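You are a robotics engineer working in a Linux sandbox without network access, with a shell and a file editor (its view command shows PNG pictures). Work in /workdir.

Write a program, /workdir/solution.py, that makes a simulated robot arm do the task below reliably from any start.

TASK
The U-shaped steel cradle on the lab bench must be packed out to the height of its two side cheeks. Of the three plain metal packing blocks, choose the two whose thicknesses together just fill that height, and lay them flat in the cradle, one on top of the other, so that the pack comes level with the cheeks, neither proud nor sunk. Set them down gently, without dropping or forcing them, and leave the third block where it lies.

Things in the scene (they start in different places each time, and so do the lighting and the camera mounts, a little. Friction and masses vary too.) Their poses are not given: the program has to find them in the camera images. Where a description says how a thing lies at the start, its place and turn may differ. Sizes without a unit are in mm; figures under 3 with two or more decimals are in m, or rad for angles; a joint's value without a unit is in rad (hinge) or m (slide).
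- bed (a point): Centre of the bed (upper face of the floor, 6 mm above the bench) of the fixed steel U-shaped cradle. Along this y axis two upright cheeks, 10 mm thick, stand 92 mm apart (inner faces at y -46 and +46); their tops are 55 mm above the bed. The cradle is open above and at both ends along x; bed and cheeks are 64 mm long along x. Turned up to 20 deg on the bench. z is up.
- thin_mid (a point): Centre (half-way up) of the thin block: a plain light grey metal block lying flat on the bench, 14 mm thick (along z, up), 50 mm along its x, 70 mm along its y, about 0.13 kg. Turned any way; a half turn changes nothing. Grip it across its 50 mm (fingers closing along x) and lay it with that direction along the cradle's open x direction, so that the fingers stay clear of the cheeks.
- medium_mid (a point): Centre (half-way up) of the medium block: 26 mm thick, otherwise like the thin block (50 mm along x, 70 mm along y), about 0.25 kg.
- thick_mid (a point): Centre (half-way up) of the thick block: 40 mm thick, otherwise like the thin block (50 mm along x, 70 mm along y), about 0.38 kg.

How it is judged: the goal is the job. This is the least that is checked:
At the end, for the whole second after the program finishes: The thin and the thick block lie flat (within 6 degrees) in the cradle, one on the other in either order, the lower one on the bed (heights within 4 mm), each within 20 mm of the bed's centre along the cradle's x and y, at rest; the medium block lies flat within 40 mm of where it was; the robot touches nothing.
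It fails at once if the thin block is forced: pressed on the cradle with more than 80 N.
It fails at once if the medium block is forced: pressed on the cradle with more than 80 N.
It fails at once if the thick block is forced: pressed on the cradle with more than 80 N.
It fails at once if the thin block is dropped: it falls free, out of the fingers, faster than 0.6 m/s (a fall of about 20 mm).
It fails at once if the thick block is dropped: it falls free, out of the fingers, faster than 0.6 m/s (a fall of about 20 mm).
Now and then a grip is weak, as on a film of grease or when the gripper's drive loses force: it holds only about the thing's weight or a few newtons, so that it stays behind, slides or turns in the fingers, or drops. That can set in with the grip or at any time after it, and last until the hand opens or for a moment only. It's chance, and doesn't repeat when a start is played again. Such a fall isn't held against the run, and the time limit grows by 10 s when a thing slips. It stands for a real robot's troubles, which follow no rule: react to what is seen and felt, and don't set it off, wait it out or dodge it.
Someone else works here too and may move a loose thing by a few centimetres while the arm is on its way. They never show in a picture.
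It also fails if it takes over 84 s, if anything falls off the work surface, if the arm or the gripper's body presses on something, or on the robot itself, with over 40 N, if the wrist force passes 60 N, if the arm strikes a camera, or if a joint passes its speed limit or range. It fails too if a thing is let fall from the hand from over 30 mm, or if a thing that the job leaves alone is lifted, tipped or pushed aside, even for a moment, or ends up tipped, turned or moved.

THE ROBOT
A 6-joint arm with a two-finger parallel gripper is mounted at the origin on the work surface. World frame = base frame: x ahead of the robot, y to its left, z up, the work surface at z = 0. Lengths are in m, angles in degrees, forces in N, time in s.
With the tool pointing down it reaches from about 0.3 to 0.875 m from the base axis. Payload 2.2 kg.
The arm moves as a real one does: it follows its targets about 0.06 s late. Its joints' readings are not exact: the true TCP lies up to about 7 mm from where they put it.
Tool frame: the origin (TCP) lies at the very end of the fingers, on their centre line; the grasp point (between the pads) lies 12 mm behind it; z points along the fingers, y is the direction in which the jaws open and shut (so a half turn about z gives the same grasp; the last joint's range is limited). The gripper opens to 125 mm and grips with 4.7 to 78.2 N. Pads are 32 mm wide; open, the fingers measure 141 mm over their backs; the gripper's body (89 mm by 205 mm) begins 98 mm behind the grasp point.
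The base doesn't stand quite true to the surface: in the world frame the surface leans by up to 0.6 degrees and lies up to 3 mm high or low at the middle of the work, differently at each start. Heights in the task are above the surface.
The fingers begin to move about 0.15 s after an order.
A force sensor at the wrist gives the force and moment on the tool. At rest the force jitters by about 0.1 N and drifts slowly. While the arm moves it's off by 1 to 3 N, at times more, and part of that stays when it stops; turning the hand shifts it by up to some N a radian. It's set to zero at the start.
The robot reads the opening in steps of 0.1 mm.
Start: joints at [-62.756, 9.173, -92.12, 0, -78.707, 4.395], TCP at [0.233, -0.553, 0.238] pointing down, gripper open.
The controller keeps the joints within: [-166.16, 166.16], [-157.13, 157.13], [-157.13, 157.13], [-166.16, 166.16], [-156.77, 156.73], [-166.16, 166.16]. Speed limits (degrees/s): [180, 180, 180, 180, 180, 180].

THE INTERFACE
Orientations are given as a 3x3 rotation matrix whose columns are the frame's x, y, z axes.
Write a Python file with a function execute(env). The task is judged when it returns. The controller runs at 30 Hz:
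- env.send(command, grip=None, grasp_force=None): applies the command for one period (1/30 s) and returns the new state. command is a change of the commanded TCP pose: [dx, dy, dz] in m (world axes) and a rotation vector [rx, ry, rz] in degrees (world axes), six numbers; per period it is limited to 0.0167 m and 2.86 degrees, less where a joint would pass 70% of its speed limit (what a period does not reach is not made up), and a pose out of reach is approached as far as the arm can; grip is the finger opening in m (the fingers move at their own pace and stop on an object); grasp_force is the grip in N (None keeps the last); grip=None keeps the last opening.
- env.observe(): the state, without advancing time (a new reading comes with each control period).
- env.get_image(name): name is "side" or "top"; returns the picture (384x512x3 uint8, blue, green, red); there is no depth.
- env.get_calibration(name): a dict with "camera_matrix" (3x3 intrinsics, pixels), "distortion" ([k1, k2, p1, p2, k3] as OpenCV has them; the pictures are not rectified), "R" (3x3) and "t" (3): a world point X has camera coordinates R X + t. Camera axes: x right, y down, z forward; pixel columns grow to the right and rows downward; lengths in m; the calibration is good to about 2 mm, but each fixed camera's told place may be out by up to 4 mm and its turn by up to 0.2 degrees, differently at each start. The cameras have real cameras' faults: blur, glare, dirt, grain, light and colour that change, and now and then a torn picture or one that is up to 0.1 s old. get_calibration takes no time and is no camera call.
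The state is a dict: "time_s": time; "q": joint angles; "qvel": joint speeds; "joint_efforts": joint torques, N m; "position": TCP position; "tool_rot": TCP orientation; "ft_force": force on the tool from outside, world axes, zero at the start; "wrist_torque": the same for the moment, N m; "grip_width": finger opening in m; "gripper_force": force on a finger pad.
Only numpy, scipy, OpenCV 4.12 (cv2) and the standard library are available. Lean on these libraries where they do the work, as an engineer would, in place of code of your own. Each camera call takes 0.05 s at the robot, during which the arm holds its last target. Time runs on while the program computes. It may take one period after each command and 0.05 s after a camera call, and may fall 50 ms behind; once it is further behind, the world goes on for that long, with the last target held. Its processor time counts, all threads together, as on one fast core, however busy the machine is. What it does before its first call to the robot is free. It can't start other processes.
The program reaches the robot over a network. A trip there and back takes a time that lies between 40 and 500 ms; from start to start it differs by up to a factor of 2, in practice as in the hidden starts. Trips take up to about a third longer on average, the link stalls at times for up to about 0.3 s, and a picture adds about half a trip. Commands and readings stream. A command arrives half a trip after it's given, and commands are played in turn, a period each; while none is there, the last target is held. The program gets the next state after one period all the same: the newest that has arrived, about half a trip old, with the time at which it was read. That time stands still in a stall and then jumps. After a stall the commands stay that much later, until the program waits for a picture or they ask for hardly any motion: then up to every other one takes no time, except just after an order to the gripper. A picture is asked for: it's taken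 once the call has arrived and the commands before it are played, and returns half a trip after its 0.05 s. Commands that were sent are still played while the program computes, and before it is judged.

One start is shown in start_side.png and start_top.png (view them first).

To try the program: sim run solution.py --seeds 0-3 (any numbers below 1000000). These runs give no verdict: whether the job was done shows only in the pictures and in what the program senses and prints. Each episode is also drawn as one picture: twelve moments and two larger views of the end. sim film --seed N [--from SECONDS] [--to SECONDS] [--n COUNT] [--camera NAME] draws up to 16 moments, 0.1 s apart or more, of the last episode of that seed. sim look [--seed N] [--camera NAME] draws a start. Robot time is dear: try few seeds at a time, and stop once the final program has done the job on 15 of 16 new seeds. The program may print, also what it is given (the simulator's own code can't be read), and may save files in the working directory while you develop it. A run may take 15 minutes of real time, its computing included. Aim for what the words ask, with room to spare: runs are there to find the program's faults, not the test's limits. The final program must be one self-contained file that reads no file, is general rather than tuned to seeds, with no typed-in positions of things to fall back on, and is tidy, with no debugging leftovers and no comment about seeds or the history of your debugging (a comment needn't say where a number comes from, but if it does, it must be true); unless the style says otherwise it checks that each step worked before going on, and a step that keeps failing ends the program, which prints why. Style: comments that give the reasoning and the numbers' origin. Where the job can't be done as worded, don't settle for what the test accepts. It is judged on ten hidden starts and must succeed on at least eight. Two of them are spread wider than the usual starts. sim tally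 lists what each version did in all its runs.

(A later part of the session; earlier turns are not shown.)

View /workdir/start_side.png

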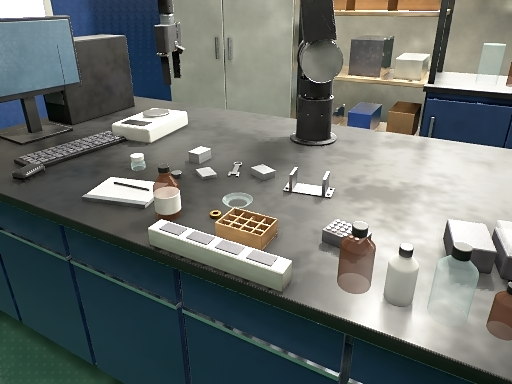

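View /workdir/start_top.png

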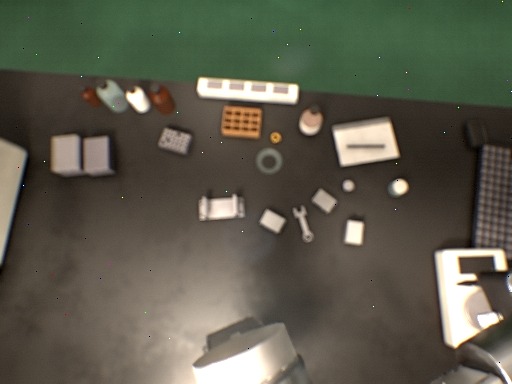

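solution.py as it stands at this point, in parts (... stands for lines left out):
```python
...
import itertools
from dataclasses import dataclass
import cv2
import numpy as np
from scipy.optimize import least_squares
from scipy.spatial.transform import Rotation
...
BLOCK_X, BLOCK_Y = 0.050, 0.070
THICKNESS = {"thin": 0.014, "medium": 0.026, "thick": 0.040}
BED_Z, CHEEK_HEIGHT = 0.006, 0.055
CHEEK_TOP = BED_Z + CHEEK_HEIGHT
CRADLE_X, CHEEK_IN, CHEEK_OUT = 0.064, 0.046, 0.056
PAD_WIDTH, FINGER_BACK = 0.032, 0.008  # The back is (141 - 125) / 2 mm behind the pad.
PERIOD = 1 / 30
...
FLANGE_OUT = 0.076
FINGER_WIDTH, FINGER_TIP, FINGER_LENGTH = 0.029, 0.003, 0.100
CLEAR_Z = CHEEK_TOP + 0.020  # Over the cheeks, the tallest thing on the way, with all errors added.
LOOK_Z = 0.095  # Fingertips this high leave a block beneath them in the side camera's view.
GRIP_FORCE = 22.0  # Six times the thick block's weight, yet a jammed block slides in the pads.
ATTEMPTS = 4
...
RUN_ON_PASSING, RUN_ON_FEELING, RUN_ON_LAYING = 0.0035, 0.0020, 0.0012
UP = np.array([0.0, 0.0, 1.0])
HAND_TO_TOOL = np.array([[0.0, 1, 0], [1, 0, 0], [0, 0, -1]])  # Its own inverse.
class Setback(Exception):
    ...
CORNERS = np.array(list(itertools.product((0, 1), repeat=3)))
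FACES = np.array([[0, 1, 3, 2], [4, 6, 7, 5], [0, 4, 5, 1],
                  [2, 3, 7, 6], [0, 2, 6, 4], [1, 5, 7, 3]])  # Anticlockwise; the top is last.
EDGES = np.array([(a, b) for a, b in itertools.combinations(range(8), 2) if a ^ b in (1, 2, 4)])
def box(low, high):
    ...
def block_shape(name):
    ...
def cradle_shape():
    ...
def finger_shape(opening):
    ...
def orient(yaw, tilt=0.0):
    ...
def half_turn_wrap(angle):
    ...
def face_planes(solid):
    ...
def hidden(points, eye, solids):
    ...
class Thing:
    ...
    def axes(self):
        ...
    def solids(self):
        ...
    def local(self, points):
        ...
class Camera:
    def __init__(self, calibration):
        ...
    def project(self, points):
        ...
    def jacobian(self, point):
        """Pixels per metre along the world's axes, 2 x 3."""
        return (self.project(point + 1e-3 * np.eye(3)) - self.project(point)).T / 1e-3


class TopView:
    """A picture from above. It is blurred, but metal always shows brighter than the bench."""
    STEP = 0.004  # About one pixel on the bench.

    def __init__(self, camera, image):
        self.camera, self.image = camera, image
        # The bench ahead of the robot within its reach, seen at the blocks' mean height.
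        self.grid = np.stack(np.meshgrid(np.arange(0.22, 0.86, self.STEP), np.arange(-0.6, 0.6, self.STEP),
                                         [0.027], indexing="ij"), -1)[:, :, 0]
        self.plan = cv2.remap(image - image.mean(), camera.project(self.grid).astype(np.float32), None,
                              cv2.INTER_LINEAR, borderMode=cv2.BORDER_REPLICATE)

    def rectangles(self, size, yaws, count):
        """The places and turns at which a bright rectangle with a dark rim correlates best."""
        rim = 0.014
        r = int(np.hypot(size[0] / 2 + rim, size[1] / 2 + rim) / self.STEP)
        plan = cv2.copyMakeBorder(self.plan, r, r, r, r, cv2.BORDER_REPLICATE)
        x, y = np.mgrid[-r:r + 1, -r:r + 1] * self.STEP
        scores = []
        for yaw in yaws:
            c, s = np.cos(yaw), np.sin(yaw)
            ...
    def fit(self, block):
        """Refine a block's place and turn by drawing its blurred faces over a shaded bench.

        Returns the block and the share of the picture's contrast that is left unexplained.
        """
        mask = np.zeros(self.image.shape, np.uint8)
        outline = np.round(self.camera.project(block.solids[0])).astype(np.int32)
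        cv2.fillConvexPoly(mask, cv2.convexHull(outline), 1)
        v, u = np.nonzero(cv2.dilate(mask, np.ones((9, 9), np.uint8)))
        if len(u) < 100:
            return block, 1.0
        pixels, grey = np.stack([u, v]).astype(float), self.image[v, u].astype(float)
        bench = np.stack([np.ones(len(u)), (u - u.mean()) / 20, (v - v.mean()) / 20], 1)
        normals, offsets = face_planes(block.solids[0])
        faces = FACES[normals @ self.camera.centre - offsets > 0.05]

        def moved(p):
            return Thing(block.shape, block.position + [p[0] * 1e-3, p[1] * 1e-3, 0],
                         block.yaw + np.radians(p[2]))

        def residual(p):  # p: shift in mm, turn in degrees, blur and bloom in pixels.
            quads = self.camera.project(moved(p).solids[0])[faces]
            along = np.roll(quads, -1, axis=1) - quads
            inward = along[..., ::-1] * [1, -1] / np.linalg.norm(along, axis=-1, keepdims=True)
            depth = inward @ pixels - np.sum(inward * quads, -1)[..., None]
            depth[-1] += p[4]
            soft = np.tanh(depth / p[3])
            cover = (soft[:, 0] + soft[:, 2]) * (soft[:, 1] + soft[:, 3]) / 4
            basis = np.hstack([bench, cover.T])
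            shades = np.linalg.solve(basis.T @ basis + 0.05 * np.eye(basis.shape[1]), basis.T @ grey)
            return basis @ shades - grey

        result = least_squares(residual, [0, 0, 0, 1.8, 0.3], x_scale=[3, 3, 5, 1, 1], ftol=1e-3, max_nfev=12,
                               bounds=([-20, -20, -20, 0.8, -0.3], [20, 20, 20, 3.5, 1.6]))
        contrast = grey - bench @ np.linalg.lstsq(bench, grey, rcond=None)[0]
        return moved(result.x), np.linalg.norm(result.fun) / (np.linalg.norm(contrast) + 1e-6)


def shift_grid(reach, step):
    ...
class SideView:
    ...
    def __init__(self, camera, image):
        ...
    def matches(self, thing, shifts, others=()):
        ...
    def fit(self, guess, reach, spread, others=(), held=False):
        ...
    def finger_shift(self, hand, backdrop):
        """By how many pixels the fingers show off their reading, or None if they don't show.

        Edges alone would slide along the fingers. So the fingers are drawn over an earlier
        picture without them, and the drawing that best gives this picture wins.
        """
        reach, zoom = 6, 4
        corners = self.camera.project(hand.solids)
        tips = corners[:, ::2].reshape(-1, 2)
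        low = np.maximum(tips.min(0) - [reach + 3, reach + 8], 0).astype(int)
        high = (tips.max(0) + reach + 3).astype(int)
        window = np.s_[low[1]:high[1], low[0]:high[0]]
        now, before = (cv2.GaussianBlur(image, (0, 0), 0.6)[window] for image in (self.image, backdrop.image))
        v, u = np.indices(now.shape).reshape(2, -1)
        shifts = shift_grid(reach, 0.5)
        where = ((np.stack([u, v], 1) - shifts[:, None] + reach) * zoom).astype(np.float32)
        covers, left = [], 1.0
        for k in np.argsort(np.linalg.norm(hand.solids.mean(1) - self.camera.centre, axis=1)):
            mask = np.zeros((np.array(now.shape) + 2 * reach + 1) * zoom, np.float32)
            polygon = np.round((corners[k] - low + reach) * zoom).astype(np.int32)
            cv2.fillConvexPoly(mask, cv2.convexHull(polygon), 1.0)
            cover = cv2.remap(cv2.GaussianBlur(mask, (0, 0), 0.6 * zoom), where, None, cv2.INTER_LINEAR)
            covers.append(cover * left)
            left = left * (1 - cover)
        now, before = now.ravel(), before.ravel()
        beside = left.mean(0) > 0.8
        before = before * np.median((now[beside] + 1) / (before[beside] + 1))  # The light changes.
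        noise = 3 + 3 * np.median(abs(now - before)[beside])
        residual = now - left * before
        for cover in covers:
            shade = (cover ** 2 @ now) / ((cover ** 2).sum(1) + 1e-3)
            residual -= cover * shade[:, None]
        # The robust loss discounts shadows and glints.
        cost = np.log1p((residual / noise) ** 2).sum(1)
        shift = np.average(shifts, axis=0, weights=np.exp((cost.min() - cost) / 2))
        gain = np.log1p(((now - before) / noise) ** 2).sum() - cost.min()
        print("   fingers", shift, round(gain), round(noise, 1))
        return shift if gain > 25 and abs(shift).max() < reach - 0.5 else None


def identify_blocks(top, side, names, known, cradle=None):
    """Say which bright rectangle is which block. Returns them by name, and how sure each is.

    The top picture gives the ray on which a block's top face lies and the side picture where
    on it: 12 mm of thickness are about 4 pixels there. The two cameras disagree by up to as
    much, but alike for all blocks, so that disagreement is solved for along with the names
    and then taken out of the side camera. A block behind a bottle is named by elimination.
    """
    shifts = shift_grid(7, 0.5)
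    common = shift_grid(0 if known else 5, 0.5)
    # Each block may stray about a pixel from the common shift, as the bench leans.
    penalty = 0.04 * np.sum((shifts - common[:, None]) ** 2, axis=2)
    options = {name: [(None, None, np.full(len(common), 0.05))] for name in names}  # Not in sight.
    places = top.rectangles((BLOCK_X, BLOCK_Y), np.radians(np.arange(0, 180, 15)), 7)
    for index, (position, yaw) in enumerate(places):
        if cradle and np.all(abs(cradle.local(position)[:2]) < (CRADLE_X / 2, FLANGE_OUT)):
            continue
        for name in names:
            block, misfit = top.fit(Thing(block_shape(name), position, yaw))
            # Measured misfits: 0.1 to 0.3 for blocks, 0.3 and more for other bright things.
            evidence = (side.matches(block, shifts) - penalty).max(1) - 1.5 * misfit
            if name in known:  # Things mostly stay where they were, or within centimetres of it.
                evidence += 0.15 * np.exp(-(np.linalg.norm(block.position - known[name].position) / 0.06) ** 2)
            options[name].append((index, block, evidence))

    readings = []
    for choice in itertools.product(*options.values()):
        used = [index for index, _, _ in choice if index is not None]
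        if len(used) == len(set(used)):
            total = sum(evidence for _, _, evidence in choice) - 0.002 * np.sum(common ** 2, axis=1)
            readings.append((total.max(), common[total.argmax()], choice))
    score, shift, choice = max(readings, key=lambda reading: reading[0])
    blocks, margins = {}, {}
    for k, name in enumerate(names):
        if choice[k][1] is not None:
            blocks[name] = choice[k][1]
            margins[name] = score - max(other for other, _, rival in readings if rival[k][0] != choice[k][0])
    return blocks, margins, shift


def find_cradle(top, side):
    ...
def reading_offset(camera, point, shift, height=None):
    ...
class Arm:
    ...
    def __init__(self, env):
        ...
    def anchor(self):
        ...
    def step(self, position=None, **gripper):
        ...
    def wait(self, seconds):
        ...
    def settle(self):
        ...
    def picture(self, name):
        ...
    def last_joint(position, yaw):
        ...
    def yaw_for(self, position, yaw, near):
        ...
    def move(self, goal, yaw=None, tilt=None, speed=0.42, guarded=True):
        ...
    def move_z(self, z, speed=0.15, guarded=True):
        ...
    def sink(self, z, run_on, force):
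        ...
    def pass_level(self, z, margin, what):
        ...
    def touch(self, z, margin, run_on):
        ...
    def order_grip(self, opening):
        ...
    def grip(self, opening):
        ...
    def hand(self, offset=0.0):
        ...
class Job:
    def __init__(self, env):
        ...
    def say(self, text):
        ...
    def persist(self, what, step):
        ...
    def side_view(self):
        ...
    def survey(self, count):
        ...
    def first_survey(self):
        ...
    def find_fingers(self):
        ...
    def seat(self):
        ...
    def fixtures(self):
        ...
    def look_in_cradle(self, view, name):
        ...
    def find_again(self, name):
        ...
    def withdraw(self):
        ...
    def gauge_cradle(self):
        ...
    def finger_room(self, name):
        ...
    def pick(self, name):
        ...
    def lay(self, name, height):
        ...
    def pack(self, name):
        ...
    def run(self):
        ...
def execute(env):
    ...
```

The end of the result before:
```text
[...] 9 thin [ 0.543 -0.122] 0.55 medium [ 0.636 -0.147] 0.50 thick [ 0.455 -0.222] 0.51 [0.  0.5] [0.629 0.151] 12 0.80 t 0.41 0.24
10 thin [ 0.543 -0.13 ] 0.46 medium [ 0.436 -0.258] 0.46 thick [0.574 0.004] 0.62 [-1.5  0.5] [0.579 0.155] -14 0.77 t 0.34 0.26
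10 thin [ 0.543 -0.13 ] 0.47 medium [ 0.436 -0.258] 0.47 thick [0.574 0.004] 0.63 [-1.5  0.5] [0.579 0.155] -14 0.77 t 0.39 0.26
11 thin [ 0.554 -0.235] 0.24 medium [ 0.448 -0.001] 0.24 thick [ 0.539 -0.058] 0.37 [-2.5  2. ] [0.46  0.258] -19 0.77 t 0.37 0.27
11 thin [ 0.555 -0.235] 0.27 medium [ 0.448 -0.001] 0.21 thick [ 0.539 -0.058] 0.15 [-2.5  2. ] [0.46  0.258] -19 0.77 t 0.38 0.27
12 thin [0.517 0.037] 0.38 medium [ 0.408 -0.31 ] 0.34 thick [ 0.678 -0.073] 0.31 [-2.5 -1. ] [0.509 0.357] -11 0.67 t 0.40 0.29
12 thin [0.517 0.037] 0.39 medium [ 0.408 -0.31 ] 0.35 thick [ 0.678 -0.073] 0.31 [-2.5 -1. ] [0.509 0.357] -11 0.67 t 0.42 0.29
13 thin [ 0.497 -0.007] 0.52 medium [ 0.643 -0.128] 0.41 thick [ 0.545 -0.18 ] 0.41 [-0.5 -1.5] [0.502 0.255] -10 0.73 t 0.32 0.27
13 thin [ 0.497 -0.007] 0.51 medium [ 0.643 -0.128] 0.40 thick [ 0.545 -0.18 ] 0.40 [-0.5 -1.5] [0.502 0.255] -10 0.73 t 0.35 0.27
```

```bash
cd /workdir; cat solution.py rec.txt > dev.py; sim run dev.py --seeds 0-2
```

```text
seed 0: ran (46.34 s, 0.87 s of it while the program computed)
  peaks (forces smoothed over 0.04 s; joint_speed as a share of its limit): {'wrist_N': 11.98, 'joint_speed': 0.33}
  printed:
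      1.7 s  {'thin': (array([ 0.595, -0.101,  0.   ]), 138, np.float64(0.65)), 'medium': (array([0.498, 0.009, 0.   ]), 165, np.float64(0.6)), 'thick': (array([ 0.502, -0.399,  0.   ]), 91, np.float64(0.59))} [ 0.  -0.5] lag 0.28
      1.7 s  cradle [0.506 0.279 0.   ] -19.0 0.70
       fingers [-3.  -1.5] 1422 5.4
      8.2 s    offset [-1.087  8.241 -2.978] -> [ 5.92 10.6   0.39]
       fingers [-1.5 -1. ] 970 9.9
     11.8 s    hover 0.85 0.84 moved 0.00 gaps [0.014, 0.014] [11.489  4.357  0.   ] 1.0
     16.5 s    width 50.0 weight [ 0.055  0.212 -3.93 ] 21.9
     19.9 s    held [ -0.      2.364 -11.615] tilt -2.0 match 0.81
     25.1 s    level -1.5 reach [-0.777 -2.242 11.613]
     27.5 s    in cradle thick [4.939 5.665 6.   ] 0.0 0.97
     28.3 s  {'thin': (array([ 0.594, -0.102,  0.   ]), 138, np.float64(0.96)), 'medium': (array([0.498, 0.009, 0.   ]), 165, np.float64(0.75))}
       fingers [-2.    -0.874] 441 6.4
     30.8 s    hover 0.98 0.99 moved 0.00 gaps [0.014, 0.014] [ 0.394 -0.685  0.   ] 0.0
     34.3 s    offset [-2.122  4.573 -2.566] -> [-0.048  6.363 -1.469]
     36.6 s    width 50.0 weight [ 0.018  0.01  -1.508] 21.9
     39.0 s    held [ 0.     4.533 -4.498] tilt -3.0 match 0.73
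     43.0 s    level -1.8 reach [-1.488 -4.282  4.498]
     44.9 s    in cradle thin [ 3.464  5.362 46.   ] 1.0 0.79
     44.9 s  done: the pack lies level with the cheeks
    key 3024
seed 1: ran (62.54 s, 1.19 s of it while the program computed)
  peaks (forces smoothed over 0.04 s; joint_speed as a share of its limit): {'wrist_N': 13.43, 'joint_speed': 0.35}
  printed:
      2.4 s  {'thin': (array([ 0.53 , -0.027,  0.   ]), 91, np.float64(0.36)), 'medium': (array([ 0.456, -0.23 ,  0.   ]), 16, np.float64(0.36)), 'thick': (array([ 0.677, -0.104,  0.   ]), 72, np.float64(0.59))} [-2.5  0.5] lag 0.41
      2.4 s  cradle [0.597 0.263 0.   ] 17.0 0.77
       fingers [ 0.  -1.5] 1921 12.1
     11.3 s    offset [ 1.38   0.738 -3.496] -> [-1.183 -0.143 -4.892]
       fingers [ 0.498 -2.41 ] 862 25.8
     14.9 s    hover 0.87 0.87 moved 0.00 gaps [0.014, 0.014] [ 0.363 -0.658  0.   ] 0.0
     19.3 s  packing the thick block: the block slipped out of the fingers
     21.8 s  {'thin': (array([ 0.53 , -0.027,  0.   ]), 91, np.float64(0.62)), 'medium': (array([ 0.449, -0.22 ,  0.   ]), 176, np.float64(0.09)), 'thick': (array([ 0.678, -0.103,  0.   ]), 72, np.float64(0.76))}
       fingers [ 0.144 -2.495] 1043 17.8
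     24.3 s    hover 0.86 0.87 moved 0.00 gaps [0.014, 0.014] [0. 0. 0.] 0.0
     29.9 s    width 49.9 weight [ 0.085 -0.022 -4.663] 22.0
     33.0 s    held [  0.      1.863 -11.597] tilt 0.0 match 0.96
     38.2 s    level 1.3 reach [ 0.54  -1.765 11.599]
     40.5 s    in cradle thick [ 4.425 -0.401  6.   ] 1.0 0.75
     41.6 s  {'thin': (array([ 0.531, -0.027,  0.   ]), 91, np.float64(0.78)), 'medium': (array([ 0.456, -0.229,  0.   ]), 16, np.float64(0.71))}
       fingers [ 0.    -2.117] 489 13.1
     44.5 s    hover 0.86 0.86 moved 0.00 gaps [0.014, 0.014] [-1.643 -0.989  0.   ] 0.0
     48.9 s    offset [ 1.725  0.946 -5.177] -> [ 4.877  2.87  -3.851]
     51.6 s    width 49.9 weight [ 0.339  0.081 -1.612] 22.0
     54.5 s    held [ 0.    -0.087 -1.53 ] tilt -3.0 match 0.91
     58.8 s    level 1.1 reach [-0.026  0.085  1.53 ]
     61.0 s    in cradle thin [-1.638  0.572 46.   ] -3.0 0.75
     61.0 s  done: the pack lies level with the cheeks
    key 62349
seed 2: ran (29.79 s, 1.74 s of it while the program computed)
  peaks (forces smoothed over 0.04 s; joint_speed as a share of its limit): {'wrist_N': 14.03, 'joint_speed': 0.29}; upsets: ['thin was moved 19 mm at 13.7 s']
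  printed:
      2.4 s  {'thin': (array([ 0.557, -0.235,  0.   ]), 153, np.float64(0.53)), 'medium': (array([ 0.46 , -0.237,  0.   ]), 155, np.float64(0.53)), 'thick': (array([ 0.516, -0.046,  0.   ]), 151, np.float64(0.54))} [1.  1.5] lag 0.40
      2.4 s  cradle [0.572 0.161 0.   ] -16.0 0.75
       fingers [-3.    -1.258] 1201 7.2
     10.2 s    offset [-2.341  7.99  -2.632] -> [-3.29   7.854 -3.177]
       fingers [-1.516 -1.537] 463 6.8
     13.0 s    hover 0.92 0.90 moved 0.25 gaps [0.014, 0.014] [ 0.442 -0.683  0.   ] -1.0
     18.5 s    width 49.9 weight [-0.033  0.291 -4.228] 22.0
     19.2 s  packing the thick block: the hand met something on its way
     19.7 s  packing the thick block: the hand met something on its way
     21.2 s  {'thin': (array([ 0.573, -0.244,  0.   ]), 153, np.float64(0.49)), 'medium': (array([ 0.46 , -0.238,  0.   ]), 155, np.float64(0.57))}
     24.0 s  {'thin': (array([ 0.573, -0.244,  0.   ]), 153, np.float64(0.5)), 'medium': (array([ 0.46 , -0.238,  0.   ]), 155, np.float64(0.63))}
     24.0 s  packing the thick block: the block can't be found
     25.3 s  {'thin': (array([ 0.573, -0.244,  0.   ]), 153, np.float64(0.49)), 'medium': (array([ 0.46 , -0.238,  0.   ]), 155, np.float64(0.59))}
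     28.1 s  {'thin': (array([ 0.573, -0.244,  0.   ]), 153, np.float64(0.5)), 'medium': (array([ 0.46 , -0.238,  0.   ]), 155, np.float64(0.62))}
     28.1 s  packing the thick block: the block can't be found
     28.1 s  giving up: packing the thick block failed 4 times
    key 40939
seed 0 drawn, picture: /workdir/pics/film_18_0.png
seed 1 drawn, picture: /workdir/pics/film_18_1.png
seed 2 drawn, picture: /workdir/pics/film_18_2.png
3 run
```

View /workdir/pics/film_18_0.png

```bash
cd /workdir; cat > lg.py <<'E'
import pickle,sys,numpy as np
np.set_printoptions(precision=2,suppress=True,linewidth=200)
d=pickle.load(open(f'runs/r{sys.argv[1]}.pkl','rb')); a,b=map(float,sys.argv[2:4]); n=int(sys.argv[4]) if len(sys.argv)>4 else 2
for i,(c,k,s) in enumerate(d['log']):
    if a<=s['time_s']<=b and (i%n==0 or k): print(f"{s['time_s']:.2f}",c[:3]*1e3,s['position']*1e3,s['ft_force'],s['wrist_torque'],f"{s['grip_width']*1e3:.1f} {s['gripper_force']:.1f}",k or '')
E
python3 lg.py 40939 18.3 20.2; echo; python3 lg.py 62349 17.3 20.2; sim film --seed 2 --from 18.3 --to 20 --n 8 --camera side
```

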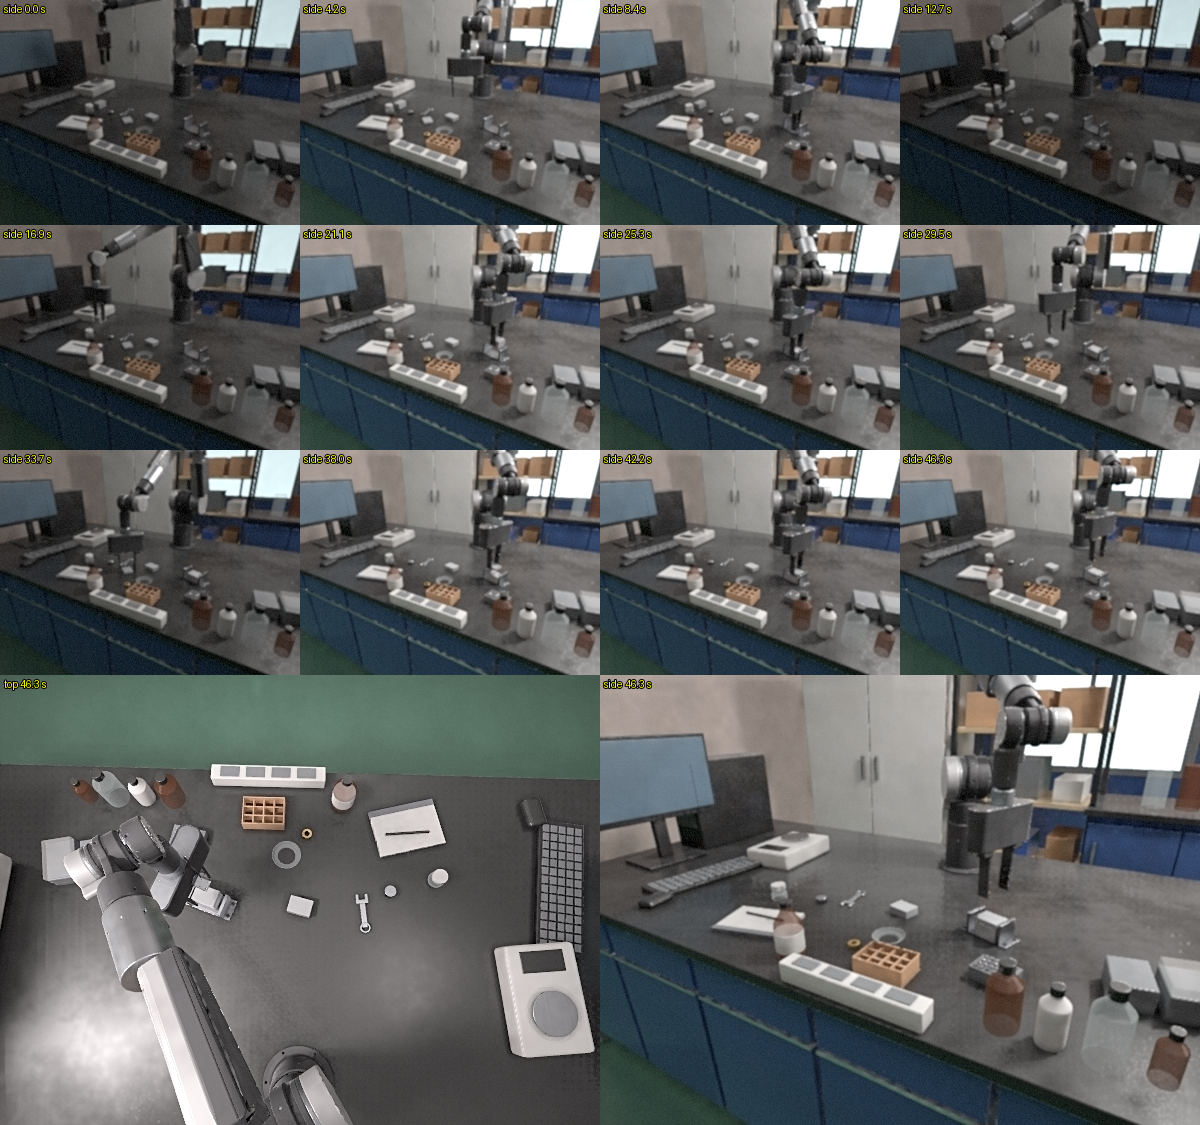

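```text
18.32 [0. 0. 0.] [516.22 -42.62  91.44] [ 0.07  0.4  -3.77] [ 0.05 -0.04  0.01] 49.9 22.0 
18.41 [0. 0. 0.] [515.83 -42.63  91.17] [-0.45  0.38 -4.34] [0.04 0.06 0.  ] 49.9 22.0 
18.45 [0. 0. 0.] [515.97 -42.63  91.27] [-0.31  0.44 -4.2 ] [ 0.04  0.01 -0.  ] 49.9 22.0 
18.54 [0. 0. 0.] [516.12 -42.63  91.37] [-0.21  0.35 -4.18] [0.04 0.01 0.01] 49.9 22.0 
18.60 [0.25 0.98 0.01] [515.88 -42.62  91.21] [-0.5   0.37 -4.55] [0.03 0.05 0.  ] 49.9 22.0 
18.68 [1.12 4.45 0.02] [516.09 -42.63  91.35] [-0.17  0.17 -4.1 ] [0.07 0.01 0.02] 49.9 22.0 
18.74 [2.18 8.68 0.04] [516.1  -42.63  91.35] [-0.07  0.46 -4.04] [ 0.04 -0.    0.01] 49.9 22.0 
18.81 [ 2.73 10.91  0.06] [515.92 -42.62  91.23] [-0.44  0.3  -4.33] [0.05 0.03 0.02] 49.9 22.0 
18.87 [ 2.79 11.12  0.06] [516.05 -42.62  91.32] [-0.21 -0.17 -4.08] [-0.02  0.03 -0.02] 49.9 21.9 
18.93 [ 2.79 11.12  0.06] [516.19 -41.02  91.06] [-0.58 -2.99 -3.82] [-0.39  0.04 -0.  ] 49.9 22.0 
18.97 [ 2.79 11.12  0.06] [516.37 -37.9   90.65] [-1.71 -3.98 -4.6 ] [-0.56  0.22 -0.01] 49.9 22.0 
18.97 [ 2.79 11.12  0.06] [516.37 -37.9   90.65] [-1.71 -3.98 -4.6 ] [-0.56  0.22 -0.01] 49.9 22.0 
19.14 [ 2.79 11.12  0.06] [529.98  11.44  90.81] [ 0.38 -0.3  -4.3 ] [ 0.04  0.   -0.01] 49.9 22.0 
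19.21 [ 2.73 10.91  0.06] [535.07  30.43  90.97] [ 4.35 14.3  -4.71] [ 1.99 -0.69  0.04] 49.9 21.9 
19.26 [0.   0.   0.23] [533.72  28.88  91.14] [-1.65  0.19 -2.84] [0.09 0.19 0.  ] 49.9 22.0 
19.34 [0.   0.   0.61] [532.61  27.32  90.26] [ -3.4  -11.02  -4.62] [-1.42  0.37 -0.02] 49.9 22.0 
19.38 [0.   0.   0.61] [534.64  37.73  90.28] [-3.29 -7.42 -5.14] [-1.02  0.5  -0.01] 49.9 22.0 
19.47 [0.   0.   0.23] [544.22  69.92  91.11] [-0.64  2.09 -3.32] [0.34 0.07 0.01] 49.9 22.0 
19.54 [-0.22  0.03  0.12] [551.44  95.44  91.38] [ 0.71  0.27 -4.34] [ 0.04 -0.08  0.  ] 49.9 21.9 
19.59 [-2.55  0.3   1.41] [554.96 112.69  91.1 ] [-0.72  0.33 -5.12] [ 0.13  0.07 -0.  ] 49.9 21.9 
19.65 [-6.99  0.82  3.86] [559.63 132.01  90.8 ] [ 1.18  3.83 -3.96] [ 0.54 -0.02  0.02] 49.9 21.9 
19.73 [-0.22  0.03  0.12] [560.58 140.79  91.47] [-2.51  4.25 -3.  ] [ 0.59  0.33 -0.  ] 49.9 22.0 
19.79 [-2.5   0.29  1.38] [559.8  135.79  91.91] [-0.26 -3.81 -4.64] [-0.56  0.03 -0.  ] 49.9 22.0 
19.84 [-6.84  0.8   3.77] [559.54 136.34  92.85] [-1.66  1.   -5.06] [0.2  0.19 0.01] 49.9 22.0 
19.94 [-9.39  1.1   5.18] [561.26 135.61  95.71] [ 2.06 -0.36 -4.36] [-0.07 -0.28  0.01] 49.9 22.0 
20.00 [-6.84  0.8   3.77] [557.78 135.11  97.3 ] [ 3.98  0.01 -5.89] [ 0.11 -0.59  0.  ] 49.9 21.9 
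20.07 [-2.5   0.29  1.38] [542.17 134.61 103.74] [ 0.81 -2.54 -6.08] [-0.27 -0.2  -0.01] 49.9 22.0 
20.14 [-0.22  0.03  0.12] [531.75 138.18 111.44] [-8.39  3.76 -0.12] [ 0.49  1.25 -0.01] 49.9 22.0 

17.33 [ 0.    0.   -0.15] [ 681.96 -104.34   31.62] [ 0.03  0.48 -0.47] [ 0.05  0.02 -0.  ] 78.0 0.0 
17.39 [ 0.    0.   -0.66] [ 681.96 -104.34   31.11] [ 0.22  0.39 -0.43] [0.03 0.04 0.01] 78.0 0.0 
17.46 [ 0.   0.  -1.3] [ 681.95 -104.34   30.53] [ 0.25  0.53 -0.13] [ 0.04  0.02 -0.  ] 78.0 0.0 
17.52 [ 0.    0.   -1.63] [ 681.95 -104.34   29.95] [ 0.31  0.56 -0.17] [0.05 0.03 0.01] 78.0 0.0 
17.57 [ 0.    0.   -1.66] [ 681.94 -104.34   29.52] [ 0.11  0.59 -0.3 ] [0.03 0.02 0.01] 78.0 0.0 
17.63 [ 0.    0.   -1.66] [ 681.82 -104.33   29.1 ] [ 0.08  0.61 -0.41] [0.04 0.01 0.01] 78.0 0.0 
17.73 [ 0.    0.   -1.51] [ 682.33 -104.38   28.48] [0.27 0.86 0.3 ] [0.04 0.02 0.02] 78.0 0.0 
17.78 [ 0.  0. -1.] [ 682.76 -104.41   27.27] [0.38 0.71 0.46] [0.04 0.01 0.02] 78.0 0.0 
17.84 [ 0.    0.   -0.36] [ 682.68 -104.41   24.59] [0.46 0.84 0.3 ] [0.01 0.   0.01] 78.0 0.0 
17.93 [ 0.    0.   -0.03] [ 681.69 -104.32   19.01] [ 0.21  1.05 -0.47] [ 0.03  0.04 -0.01] 78.0 0.0 
17.97 [0. 0. 0.] [ 681.46 -104.3    17.09] [ 0.26  0.74 -0.57] [0.05 0.05 0.  ] 78.0 0.0 {'grip': 0.0, 'grasp_force': 22.0}
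17.98 [0. 0. 0.] [ 681.41 -104.29   16.18] [-0.05  0.6  -0.64] [0.04 0.03 0.01] 78.0 0.0 
18.05 [0. 0. 0.] [ 681.46 -104.31   12.92] [ 0.39  0.8  -0.39] [0.05 0.03 0.01] 78.0 0.0 
18.12 [0. 0. 0.] [ 681.36 -104.3     9.99] [ 0.32  0.51 -0.51] [ 0.04  0.02 -0.  ] 78.0 0.0 
18.18 [0. 0. 0.] [ 681.16 -104.28    8.74] [ 0.13  0.57 -0.67] [0.04 0.03 0.  ] 78.0 0.0 
18.24 [0. 0. 0.] [ 681.32 -104.3     8.64] [ 0.17  0.61 -0.36] [0.04 0.04 0.01] 78.0 0.0 
18.32 [0. 0. 0.] [ 681.93 -104.35    9.12] [0.56 0.49 0.18] [ 0.04 -0.02  0.02] 78.0 0.0 
18.39 [0. 0. 0.] [ 681.49 -104.3     8.75] [ 0.2   0.5  -0.56] [ 0.05  0.05 -0.  ] 68.6 0.0 
18.47 [0. 0. 0.] [ 681.24 -104.83    8.83] [-1.59 -3.78 -0.78] [-0.74  0.4   0.04] 50.3 1.2 
18.51 [0. 0. 0.] [ 681.66 -104.44    8.84] [0.87 1.44 1.05] [ 0.23 -0.02 -0.03] 49.9 22.0 
18.59 [0. 0. 0.] [ 681.61 -104.35    8.84] [ 0.31  0.95 -0.78] [0.05 0.06 0.02] 49.9 22.0 
18.67 [0. 0. 0.] [ 681.6  -104.35    8.83] [ 0.33  0.43 -0.66] [-0.09  0.06  0.01] 49.9 18.1 
18.72 [0.   0.   0.09] [ 681.61 -104.35    8.84] [ 0.26  0.87 -0.51] [0.03 0.05 0.04] 49.9 12.1 
18.80 [0.   0.   1.04] [ 681.61 -104.34    8.84] [ 0.38  0.45 -1.44] [-0.06  0.    0.02] 49.9 11.5 
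18.84 [0.   0.   2.86] [ 681.6  -104.35    8.86] [ 0.32  0.81 -1.38] [0.03 0.03 0.  ] 49.9 11.5 
18.93 [0.   0.   4.34] [ 681.6  -104.34    8.97] [ 0.21  0.57 -1.35] [-0.04  0.07  0.01] 49.9 11.5 
18.99 [0.   0.   4.76] [ 681.61 -104.35    9.04] [ 0.18  0.76 -1.4 ] [0.01 0.08 0.03] 49.9 11.5 
19.06 [0.   0.   4.76] [ 681.63 -104.35    9.14] [ 0.11  0.57 -1.56] [-0.03  0.05  0.  ] 49.9 11.5 
19.12 [0.   0.   4.76] [ 681.67 -104.37    9.69] [ 0.55  0.45 -2.45] [-0.   -0.02  0.02] 49.9 11.5 
19.19 [0.   0.   4.76] [ 680.19 -104.01   13.33] [ 0.4   1.04 -3.18] [ 0.16 -0.04  0.03] 49.9 11.5 
19.26 [0.   0.   4.76] [ 679.01 -103.85   20.93] [ 0.06  0.95 -3.32] [ 0.23  0.06 -0.01] 49.9 11.5 
19.32 [0.   0.   4.34] [ 680.48 -104.3    32.22] [ 0.04 -0.39 -1.52] [-0.04  0.08  0.01] 49.7 11.4 
19.38 [0.   0.   0.08] [ 682.22 -104.52   41.27] [ 0.41 -0.1   0.09] [ 0.03 -0.02  0.02] 25.0 0.0 
19.45 [0.  0.  0.9] [ 683.36 -104.43   53.33] [0.62 0.23 0.32] [ 0.04 -0.01  0.01] 5.2 0.0 
19.52 [0.   0.   2.11] [ 682.74 -104.47   62.44] [ 0.02  0.81 -0.47] [0.05 0.03 0.01] 1.2 0.0 
19.58 [0.   0.   2.11] [ 683.05 -104.53   70.56] [0.8  0.12 0.16] [ 0.04 -0.05  0.01] 0.4 0.0 
19.66 [0.  0.  0.9] [ 681.5  -104.26   78.35] [-1.52  0.58 -0.91] [0.07 0.13 0.02] 0.4 0.0 
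19.72 [0.   0.   0.08] [ 682.25 -104.52   85.07] [-1.44  0.29  1.56] [0.04 0.17 0.01] 0.4 0.0 
19.79 [-1.01 -0.61  0.18] [ 684.79 -104.55   88.22] [2.43 0.3  1.14] [ 0.04 -0.17 -0.  ] 0.4 0.0 
19.85 [-4.56 -2.75  0.82] [ 681.34 -104.28   87.05] [-0.32  0.56 -2.04] [0.05 0.09 0.01] 0.4 0.0 
19.93 [-8.91 -5.37  1.6 ] [ 679.23 -104.22   89.72] [-0.97  0.34 -1.93] [0.03 0.14 0.02] 0.4 0.0 
19.98 [-11.19  -6.74   2.01] [ 680.94 -104.2    93.88] [-0.38  0.68  0.19] [0.07 0.03 0.  ] 0.4 0.0 
20.07 [-11.41  -6.87   2.05] [ 683.44 -104.6    98.12] [0.58 0.3  1.03] [ 0.01 -0.05  0.01] 0.4 0.0 
20.12 [-11.41  -6.87   2.05] [ 682.61 -104.52   97.62] [ 0.23  1.28 -0.54] [ 0.1 -0.   0. ] 0.4 0.0 
20.18 [-11.41  -6.87   2.05] [ 678.48 -105.74   97.22] [ 3.11  2.8  -0.42] [ 0.23 -0.26  0.02] 0.4 0.0 
picture: /workdir/pics/part_0_2.png
```

```bash
cd /workdir; cat > replay.py <<'E'
import pickle,sys,numpy as np,cv2,importlib
import solution as S
class Env:
    def __init__(s,d): s.d=d; s.i=0; s.p=0; s.st=d['log'][0][2]
def overlay(view,things,centre,z=10,r=(32,26)):
    u,v=view.camera.project(centre); x,y=int(u)-r[0],int(v)-r[1]
    c=cv2.resize(view.image[y:y+2*r[1],x:x+2*r[0]],None,fx=z,fy=z,interpolation=cv2.INTER_NEAREST)
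    c=cv2.cvtColor((255*(np.clip(c,0,255)/255)**.7).astype('u1'),cv2.COLOR_GRAY2BGR)
    al=[s for t,_ in things for s in t.solids]
    for (t,sh),col in zip(things,[(0,0,255),(0,255,0),(255,128,0),(0,255,255)]):
        e=t.solids[:,S.EDGES].reshape(-1,2,3); P=np.linspace(e[:,0],e[:,1],25).reshape(-1,3); P=P[~S.hidden(P,view.camera.centre,al)]
        for p in view.camera.project(P)+sh-[x,y]: cv2.circle(c,tuple(int(q) for q in (p+.5)*z),1,col,-1)
    return c
def grey(i,top=False): return cv2.cvtColor(cv2.medianBlur(i,3) if top else i,cv2.COLOR_BGR2GRAY).astype('f4')
def hand(st,off=0):
    a=S.Arm.__new__(S.Arm); a.state=st; return a.hand(off)
def start(key):
    d=pickle.load(open(f'runs/r{key}.pkl','rb')); P=d['pics']
    tc,sc=S.Camera(d['cal']['top']),S.Camera(d['cal']['side'])
    T=S.TopView(tc,np.median([grey(p[1],1) for p in P[:3]],0).astype('f4')); V=S.SideView(sc,np.median([grey(p[1]) for p in P[3:6]],0).astype('f4'))
    b,m,sh=S.identify_blocks(T,V,list(S.THICKNESS),{}); sc.matrix[:2,2]+=sh; c=S.find_cradle(T,V)
    return d,P,sc,T,V,b,c
if __name__=='__main__':
  rows=[]
  for key,off,ih,ic in((3024,[5.92,10.6,.39],8,9),(62349,[-1.18,-.14,-4.89],11,12)):
    d,P,sc,T,V,b,c=start(key); off=np.array(off)*1e-3
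    print([(i,p[0],round(p[2]['time_s'],1)) for i,p in enumerate(P)])
    v=S.SideView(sc,grey(P[6][1])); h=hand(P[6][2]); sh=v.finger_shift(h,V)
    a=overlay(v,[(h,sh),(c,0)],c.position+[0,0,.07],r=(32,42))
    v=S.SideView(sc,grey(P[ih][1])); h=hand(P[ih][2],off)
    held=v.fit(S.Thing(S.block_shape('thick'),h.position-[0,0,.014],h.yaw),8,30,[h,c],held=True)
    b2=overlay(v,[(h,0),(c,0),(held,0)],c.position+[0,0,.07],r=(32,42))
    v=S.SideView(sc,grey(P[ic][1])); bl=v.fit(S.Thing(S.block_shape('thick'),c.position+[0,0,.006],c.yaw),6,20,[c])
    rows.append(np.hstack([a,b2,overlay(v,[(bl,0),(c,0)],c.position+[0,0,.07],r=(32,42))]))
  cv2.imwrite('v.png',np.vstack(rows))
E
python3 replay.py
```

View /workdir/v.png

```text
[(0, 'top', 0.2), (1, 'top', 0.5), (2, 'top', 0.8), (3, 'side', 1.1), (4, 'side', 1.4), (5, 'side', 1.7), (6, 'side', 5.6), (7, 'side', 11.8), (8, 'side', 19.9), (9, 'side', 27.5), (10, 'top', 28.0), (11, 'side', 28.3), (12, 'side', 30.8), (13, 'side', 39.0), (14, 'side', 44.9)]
   fingers [-3.       -1.499664] 1422 5.4
[(0, 'top', 0.3), (1, 'top', 0.7), (2, 'top', 1.1), (3, 'side', 1.6), (4, 'side', 2.0), (5, 'side', 2.4), (6, 'side', 6.9), (7, 'side', 14.9), (8, 'top', 21.4), (9, 'side', 21.8), (10, 'side', 24.3), (11, 'side', 33.0), (12, 'side', 40.5), (13, 'top', 41.2), (14, 'side', 41.6), (15, 'side', 44.5), (16, 'side', 54.5), (17, 'side', 61.0)]
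   fingers [ 5.05975234e-12 -1.50000013e+00] 1921 12.1
```

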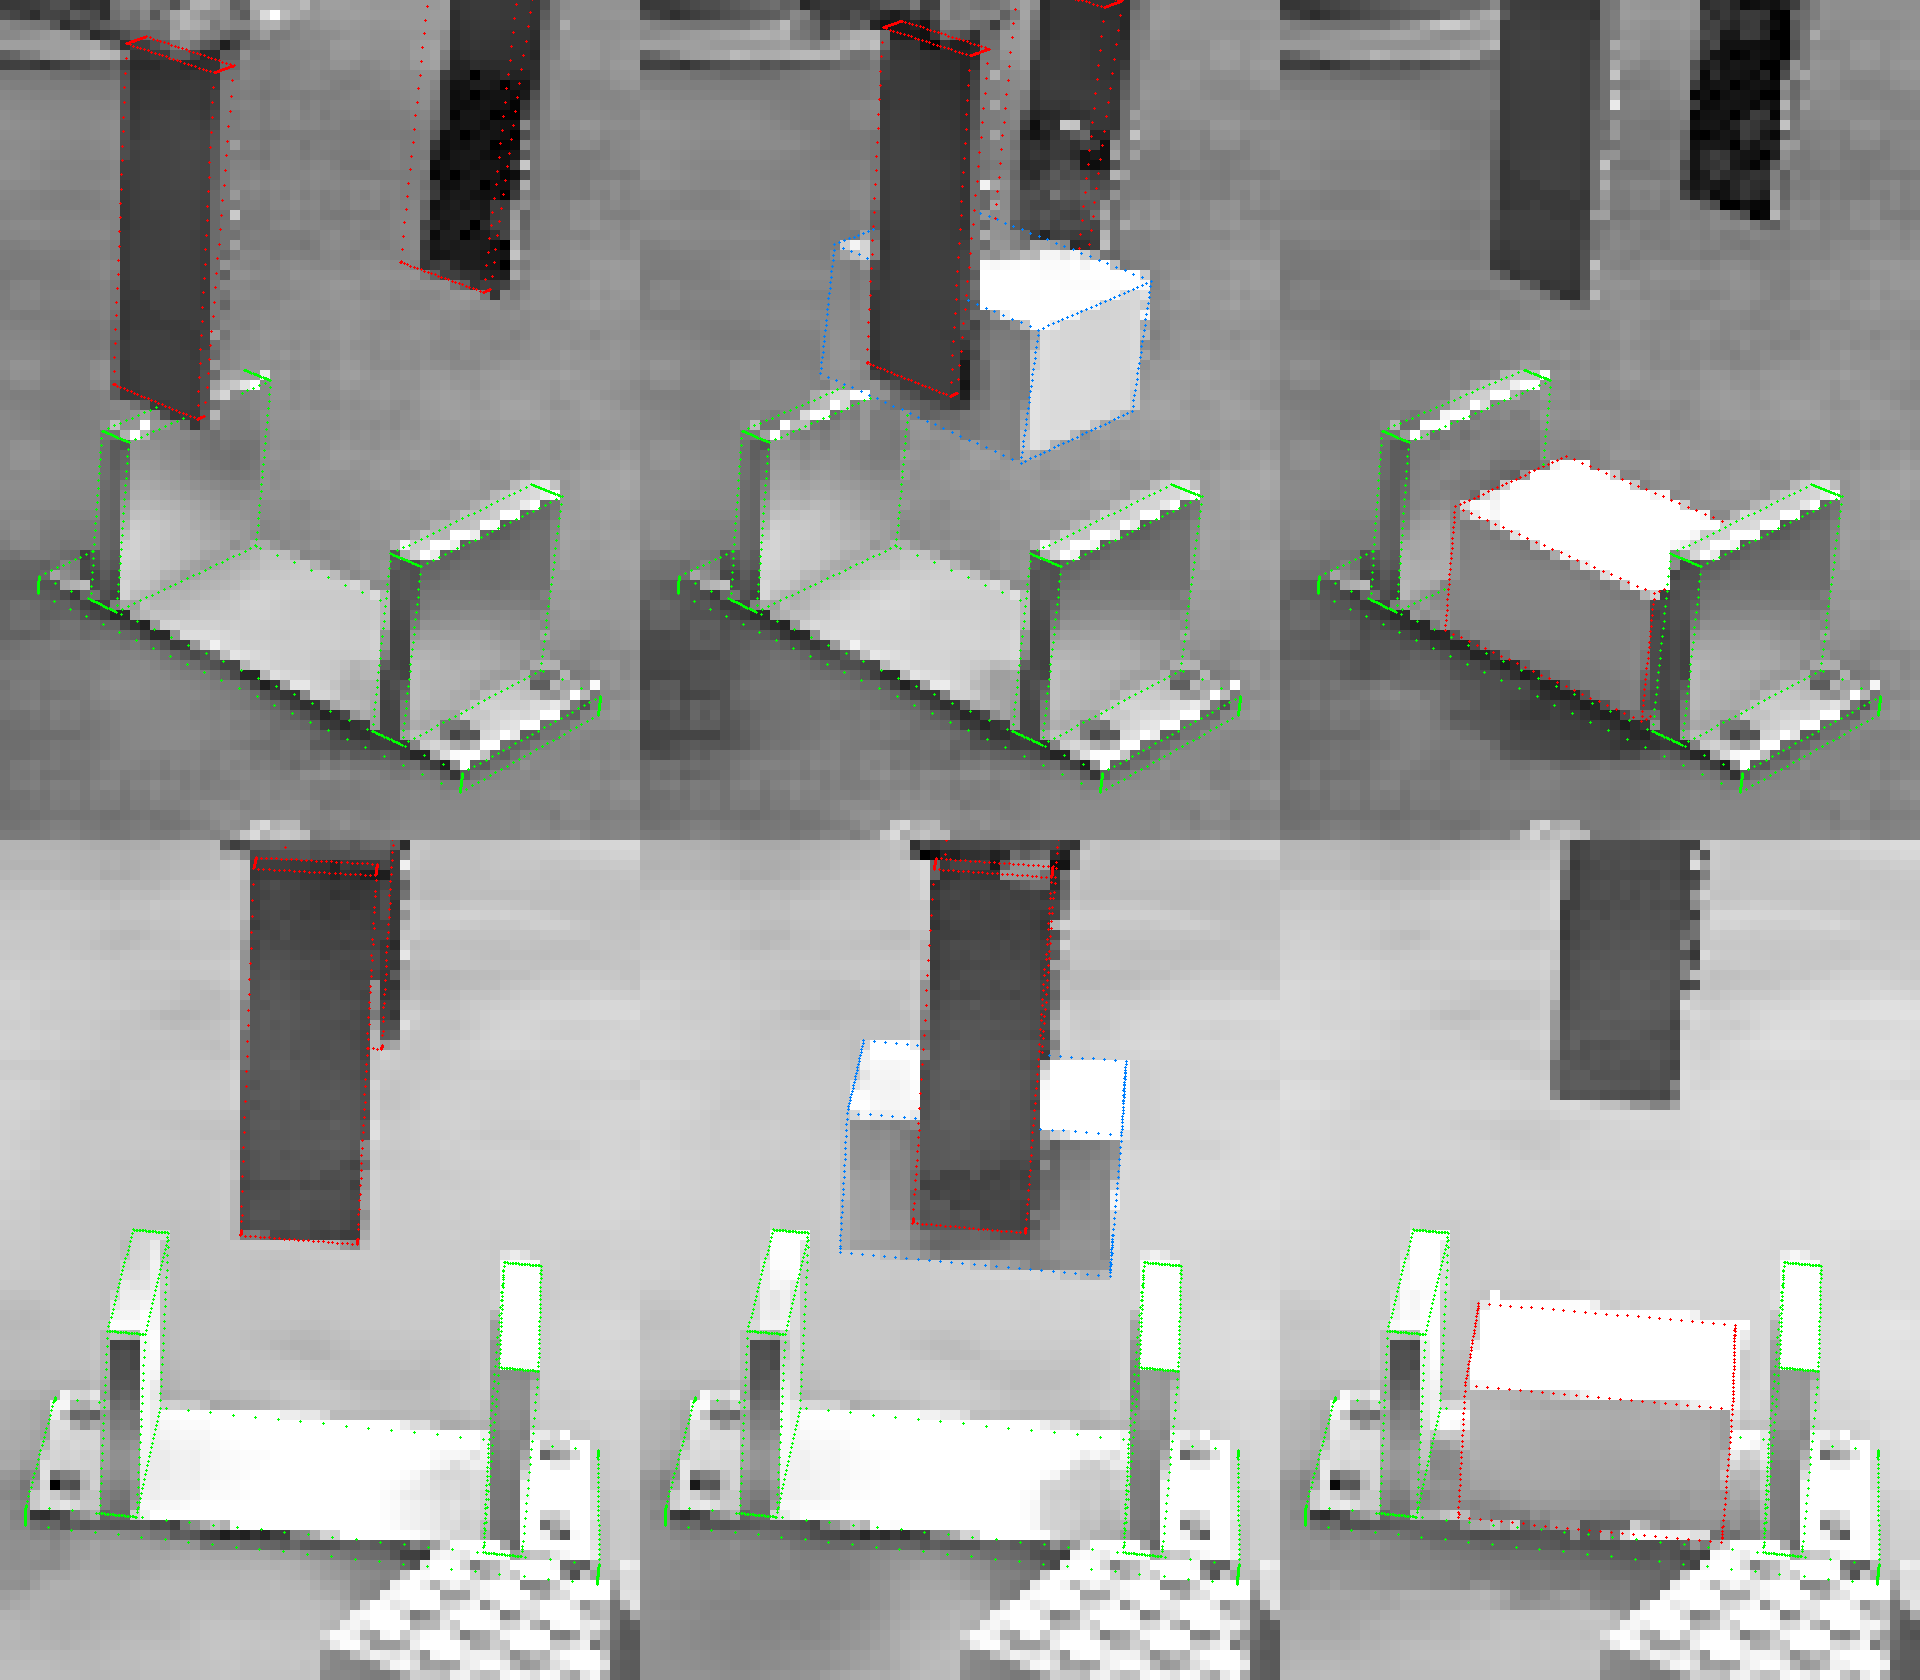

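```bash
cd /workdir; cat > p1.py <<'E'
s=open('solution.py').read()
a=s.index('        reach, zoom = 6, 4'); b=s.index('def identify_blocks')
s=s[:a]+'''        reach = 6
        tips = self.camera.project(hand.solids[:, ::2]).reshape(-1, 2)
        low = np.maximum(tips.min(0) - [reach + 3, reach + 6], 0).astype(int)
        high = (tips.max(0) + reach + 3).astype(int)
        window = np.s_[low[1]:high[1], low[0]:high[0]]
        now, before = (cv2.GaussianBlur(image, (0, 0), 0.7)[window].ravel() for image in (self.image, backdrop.image))
        pixels = np.indices(self.image.shape, np.float32)[::-1][(slice(None), *window)].reshape(2, -1)
        near_first = sorted(hand.solids, key=lambda solid: np.linalg.norm(solid.mean(0) - self.camera.centre))
        fingers = [self.camera.project(solid)[self.camera.facing(solid)[:2]] for solid in near_first]

        def draw(shifts):
            faces, bare = [], 1.0
            for quads in fingers:
                cover = coverage(quads + shifts[:, None, None], pixels, 0.9)
                faces.append(cover * bare)
                bare = bare * (1 - cover.sum(1, keepdims=True))
            return np.concatenate(faces, axis=1), bare[:, 0]

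        beside = draw(shift_grid(reach, 3))[1].mean(0) > 0.8
        before = before * np.median((now[beside] + 1) / (before[beside] + 1))  # The light changes.
        noise = 4 + 3 * np.median(abs(now - before)[beside])

        def cost(residual):  # Robust, to discount shadows and glints.
            return np.log1p((residual / noise) ** 2).sum(-1)

        shift = np.zeros(2)
        for grid in (shift_grid(reach, 1), shift_grid(1, 0.25)):
            faces, bare = draw(shift + grid)
            costs = cost(unexplained(faces, now - bare * before))
            shift = shift + grid[costs.argmin()]
        gain = cost(now - before) - costs.min()
        self.gain = gain
        print("   fingers", shift, round(gain), round(noise, 1))
        return shift if gain > 25 and abs(shift).max() < reach else None


'''+s[b:]
s=s.replace('''        return (self.project(point + 1e-3 * np.eye(3)) - self.project(point)).T / 1e-3
''','''        return (self.project(point + 1e-3 * np.eye(3)) - self.project(point)).T / 1e-3

    def facing(self, solid):
        """The faces of a solid that are turned to the camera, in the order of FACES."""
        normals, offsets = face_planes(solid)
        return FACES[normals @ self.centre - offsets > 0.01]


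def coverage(quads, pixels, blur, bloom=0.0):
    """How much of each pixel each quadrilateral covers in a blurred picture."""
    along = np.roll(quads, -1, axis=-2) - quads
    inward = along[..., ::-1] * [1, -1] / np.linalg.norm(along, axis=-1, keepdims=True)
    depth = inward.astype(pixels.dtype) @ pixels
    depth -= (np.sum(inward * quads, -1) - bloom)[..., None]
    soft = np.tanh(depth / blur)
    return (soft[..., 0, :] + soft[..., 2, :]) * (soft[..., 1, :] + soft[..., 3, :]) / 4


def unexplained(layers, grey):
    """What is left of a picture when each layer is given the shade that suits it best."""
    normal = layers @ layers.swapaxes(-1, -2) + 0.05 * np.eye(layers.shape[-2])
    shades = np.linalg.solve(normal, layers @ grey[..., None]).astype(layers.dtype)
    return grey - (shades.swapaxes(-1, -2) @ layers)[..., 0, :]
''')
a=s.index('        bench = np.stack([np.ones'); b=s.index('        def moved(p)')
s=s[:a]+'''        bench = np.stack([np.ones(len(u)), (u - u.mean()) / 20, (v - v.mean()) / 20])
        faces = self.camera.facing(block.solids[0])
        is_top = np.all(faces == FACES[-1], axis=1, keepdims=True)

'''+s[b:]
a=s.index('            along = np.roll(quads, -1, axis=1)'); b=s.index('        result = least_squares')
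s=s[:a]+'''            return unexplained(np.vstack([bench, coverage(quads, pixels, p[3], p[4] * is_top)]), grey)

'''+s[b:]
s=s.replace('''        contrast = grey - bench @ np.linalg.lstsq(bench, grey, rcond=None)[0]
        return moved(result.x), np.linalg.norm(result.fun) / (np.linalg.norm(contrast) + 1e-6)''','''        return moved(result.x), np.linalg.norm(result.fun) / (np.linalg.norm(unexplained(bench, grey)) + 1e-6)''')
s=s.replace("self.camera.facing(solid)[:2]] for","self.camera.facing(solid)] for")
open('solution.py','w').write(s)
E
python3 p1.py; cat > t4.py <<'E'
from replay import *
import io,contextlib,time
np.set_printoptions(precision=2,suppress=True)
cases=[]
for key,idx in((3024,(6,7,12)),(62349,(6,7,10,15)),(40939,(6,7))):
    d,P,sc,T,V,b,c=start(key)
    for i in idx: cases.append((S.SideView(sc,grey(P[i][1])),P[i][2],V))
log,pics,cal=pickle.load(open('ex1.pkl','rb')); sc=S.Camera(cal['side']); V=S.SideView(sc,grey(pics[0][0]))
for i in(1,2,3,5,6): cases.append((S.SideView(sc,grey(pics[i][0])),pics[i][2],V))
for W in(.028,.03,.032):
  for tip,back in((.001,.008),(.003,.008),(.005,.008),(.003,.012)):
    S.FINGER_WIDTH,S.FINGER_TIP,S.FINGER_BACK=W,tip,back; g=0; sh=[]; t=time.time()
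    for v,st,V in cases:
        with contextlib.redirect_stdout(io.StringIO()): sh.append(v.finger_shift(hand(st),V))
        g+=v.gain
    print(W,tip,back,round(g),*sh,round((time.time()-t)/len(cases),3))
E
python3 t4.py
```

```text
Traceback (most recent call last):
  File "/workdir/t4.py", line 14, in <module>
    with contextlib.redirect_stdout(io.StringIO()): sh.append(v.finger_shift(hand(st),V))
                                                              ~~~~~~~~~~~~~~^^^^^^^^^^^^
  File "/workdir/solution.py", line 305, in finger_shift
    tips = self.camera.project(hand.solids[:, ::2]).reshape(-1, 2)
           ~~~~~~~~~~~~~~~~~~~^^^^^^^^^^^^^^^^^^^^^
  File "/workdir/solution.py", line 141, in project
    flat = cv2.projectPoints(points.reshape(-1, 3), self.rvec, self.t, self.matrix, self.distortion)[0]
           ~~~~~~~~~~~~~~~~~^^^^^^^^^^^^^^^^^^^^^^^^^^^^^^^^^^^^^^^^^^^^^^^^^^^^^^^^^^^^^^^^^^^^^^^^
cv2.error: OpenCV(4.12.0) /io/opencv/modules/calib3d/src/calibration_base.cpp:1490: error: (-215:Assertion failed) npoints >= 0 && (depth == CV_32F || depth == CV_64F) in function 'projectPoints'
```

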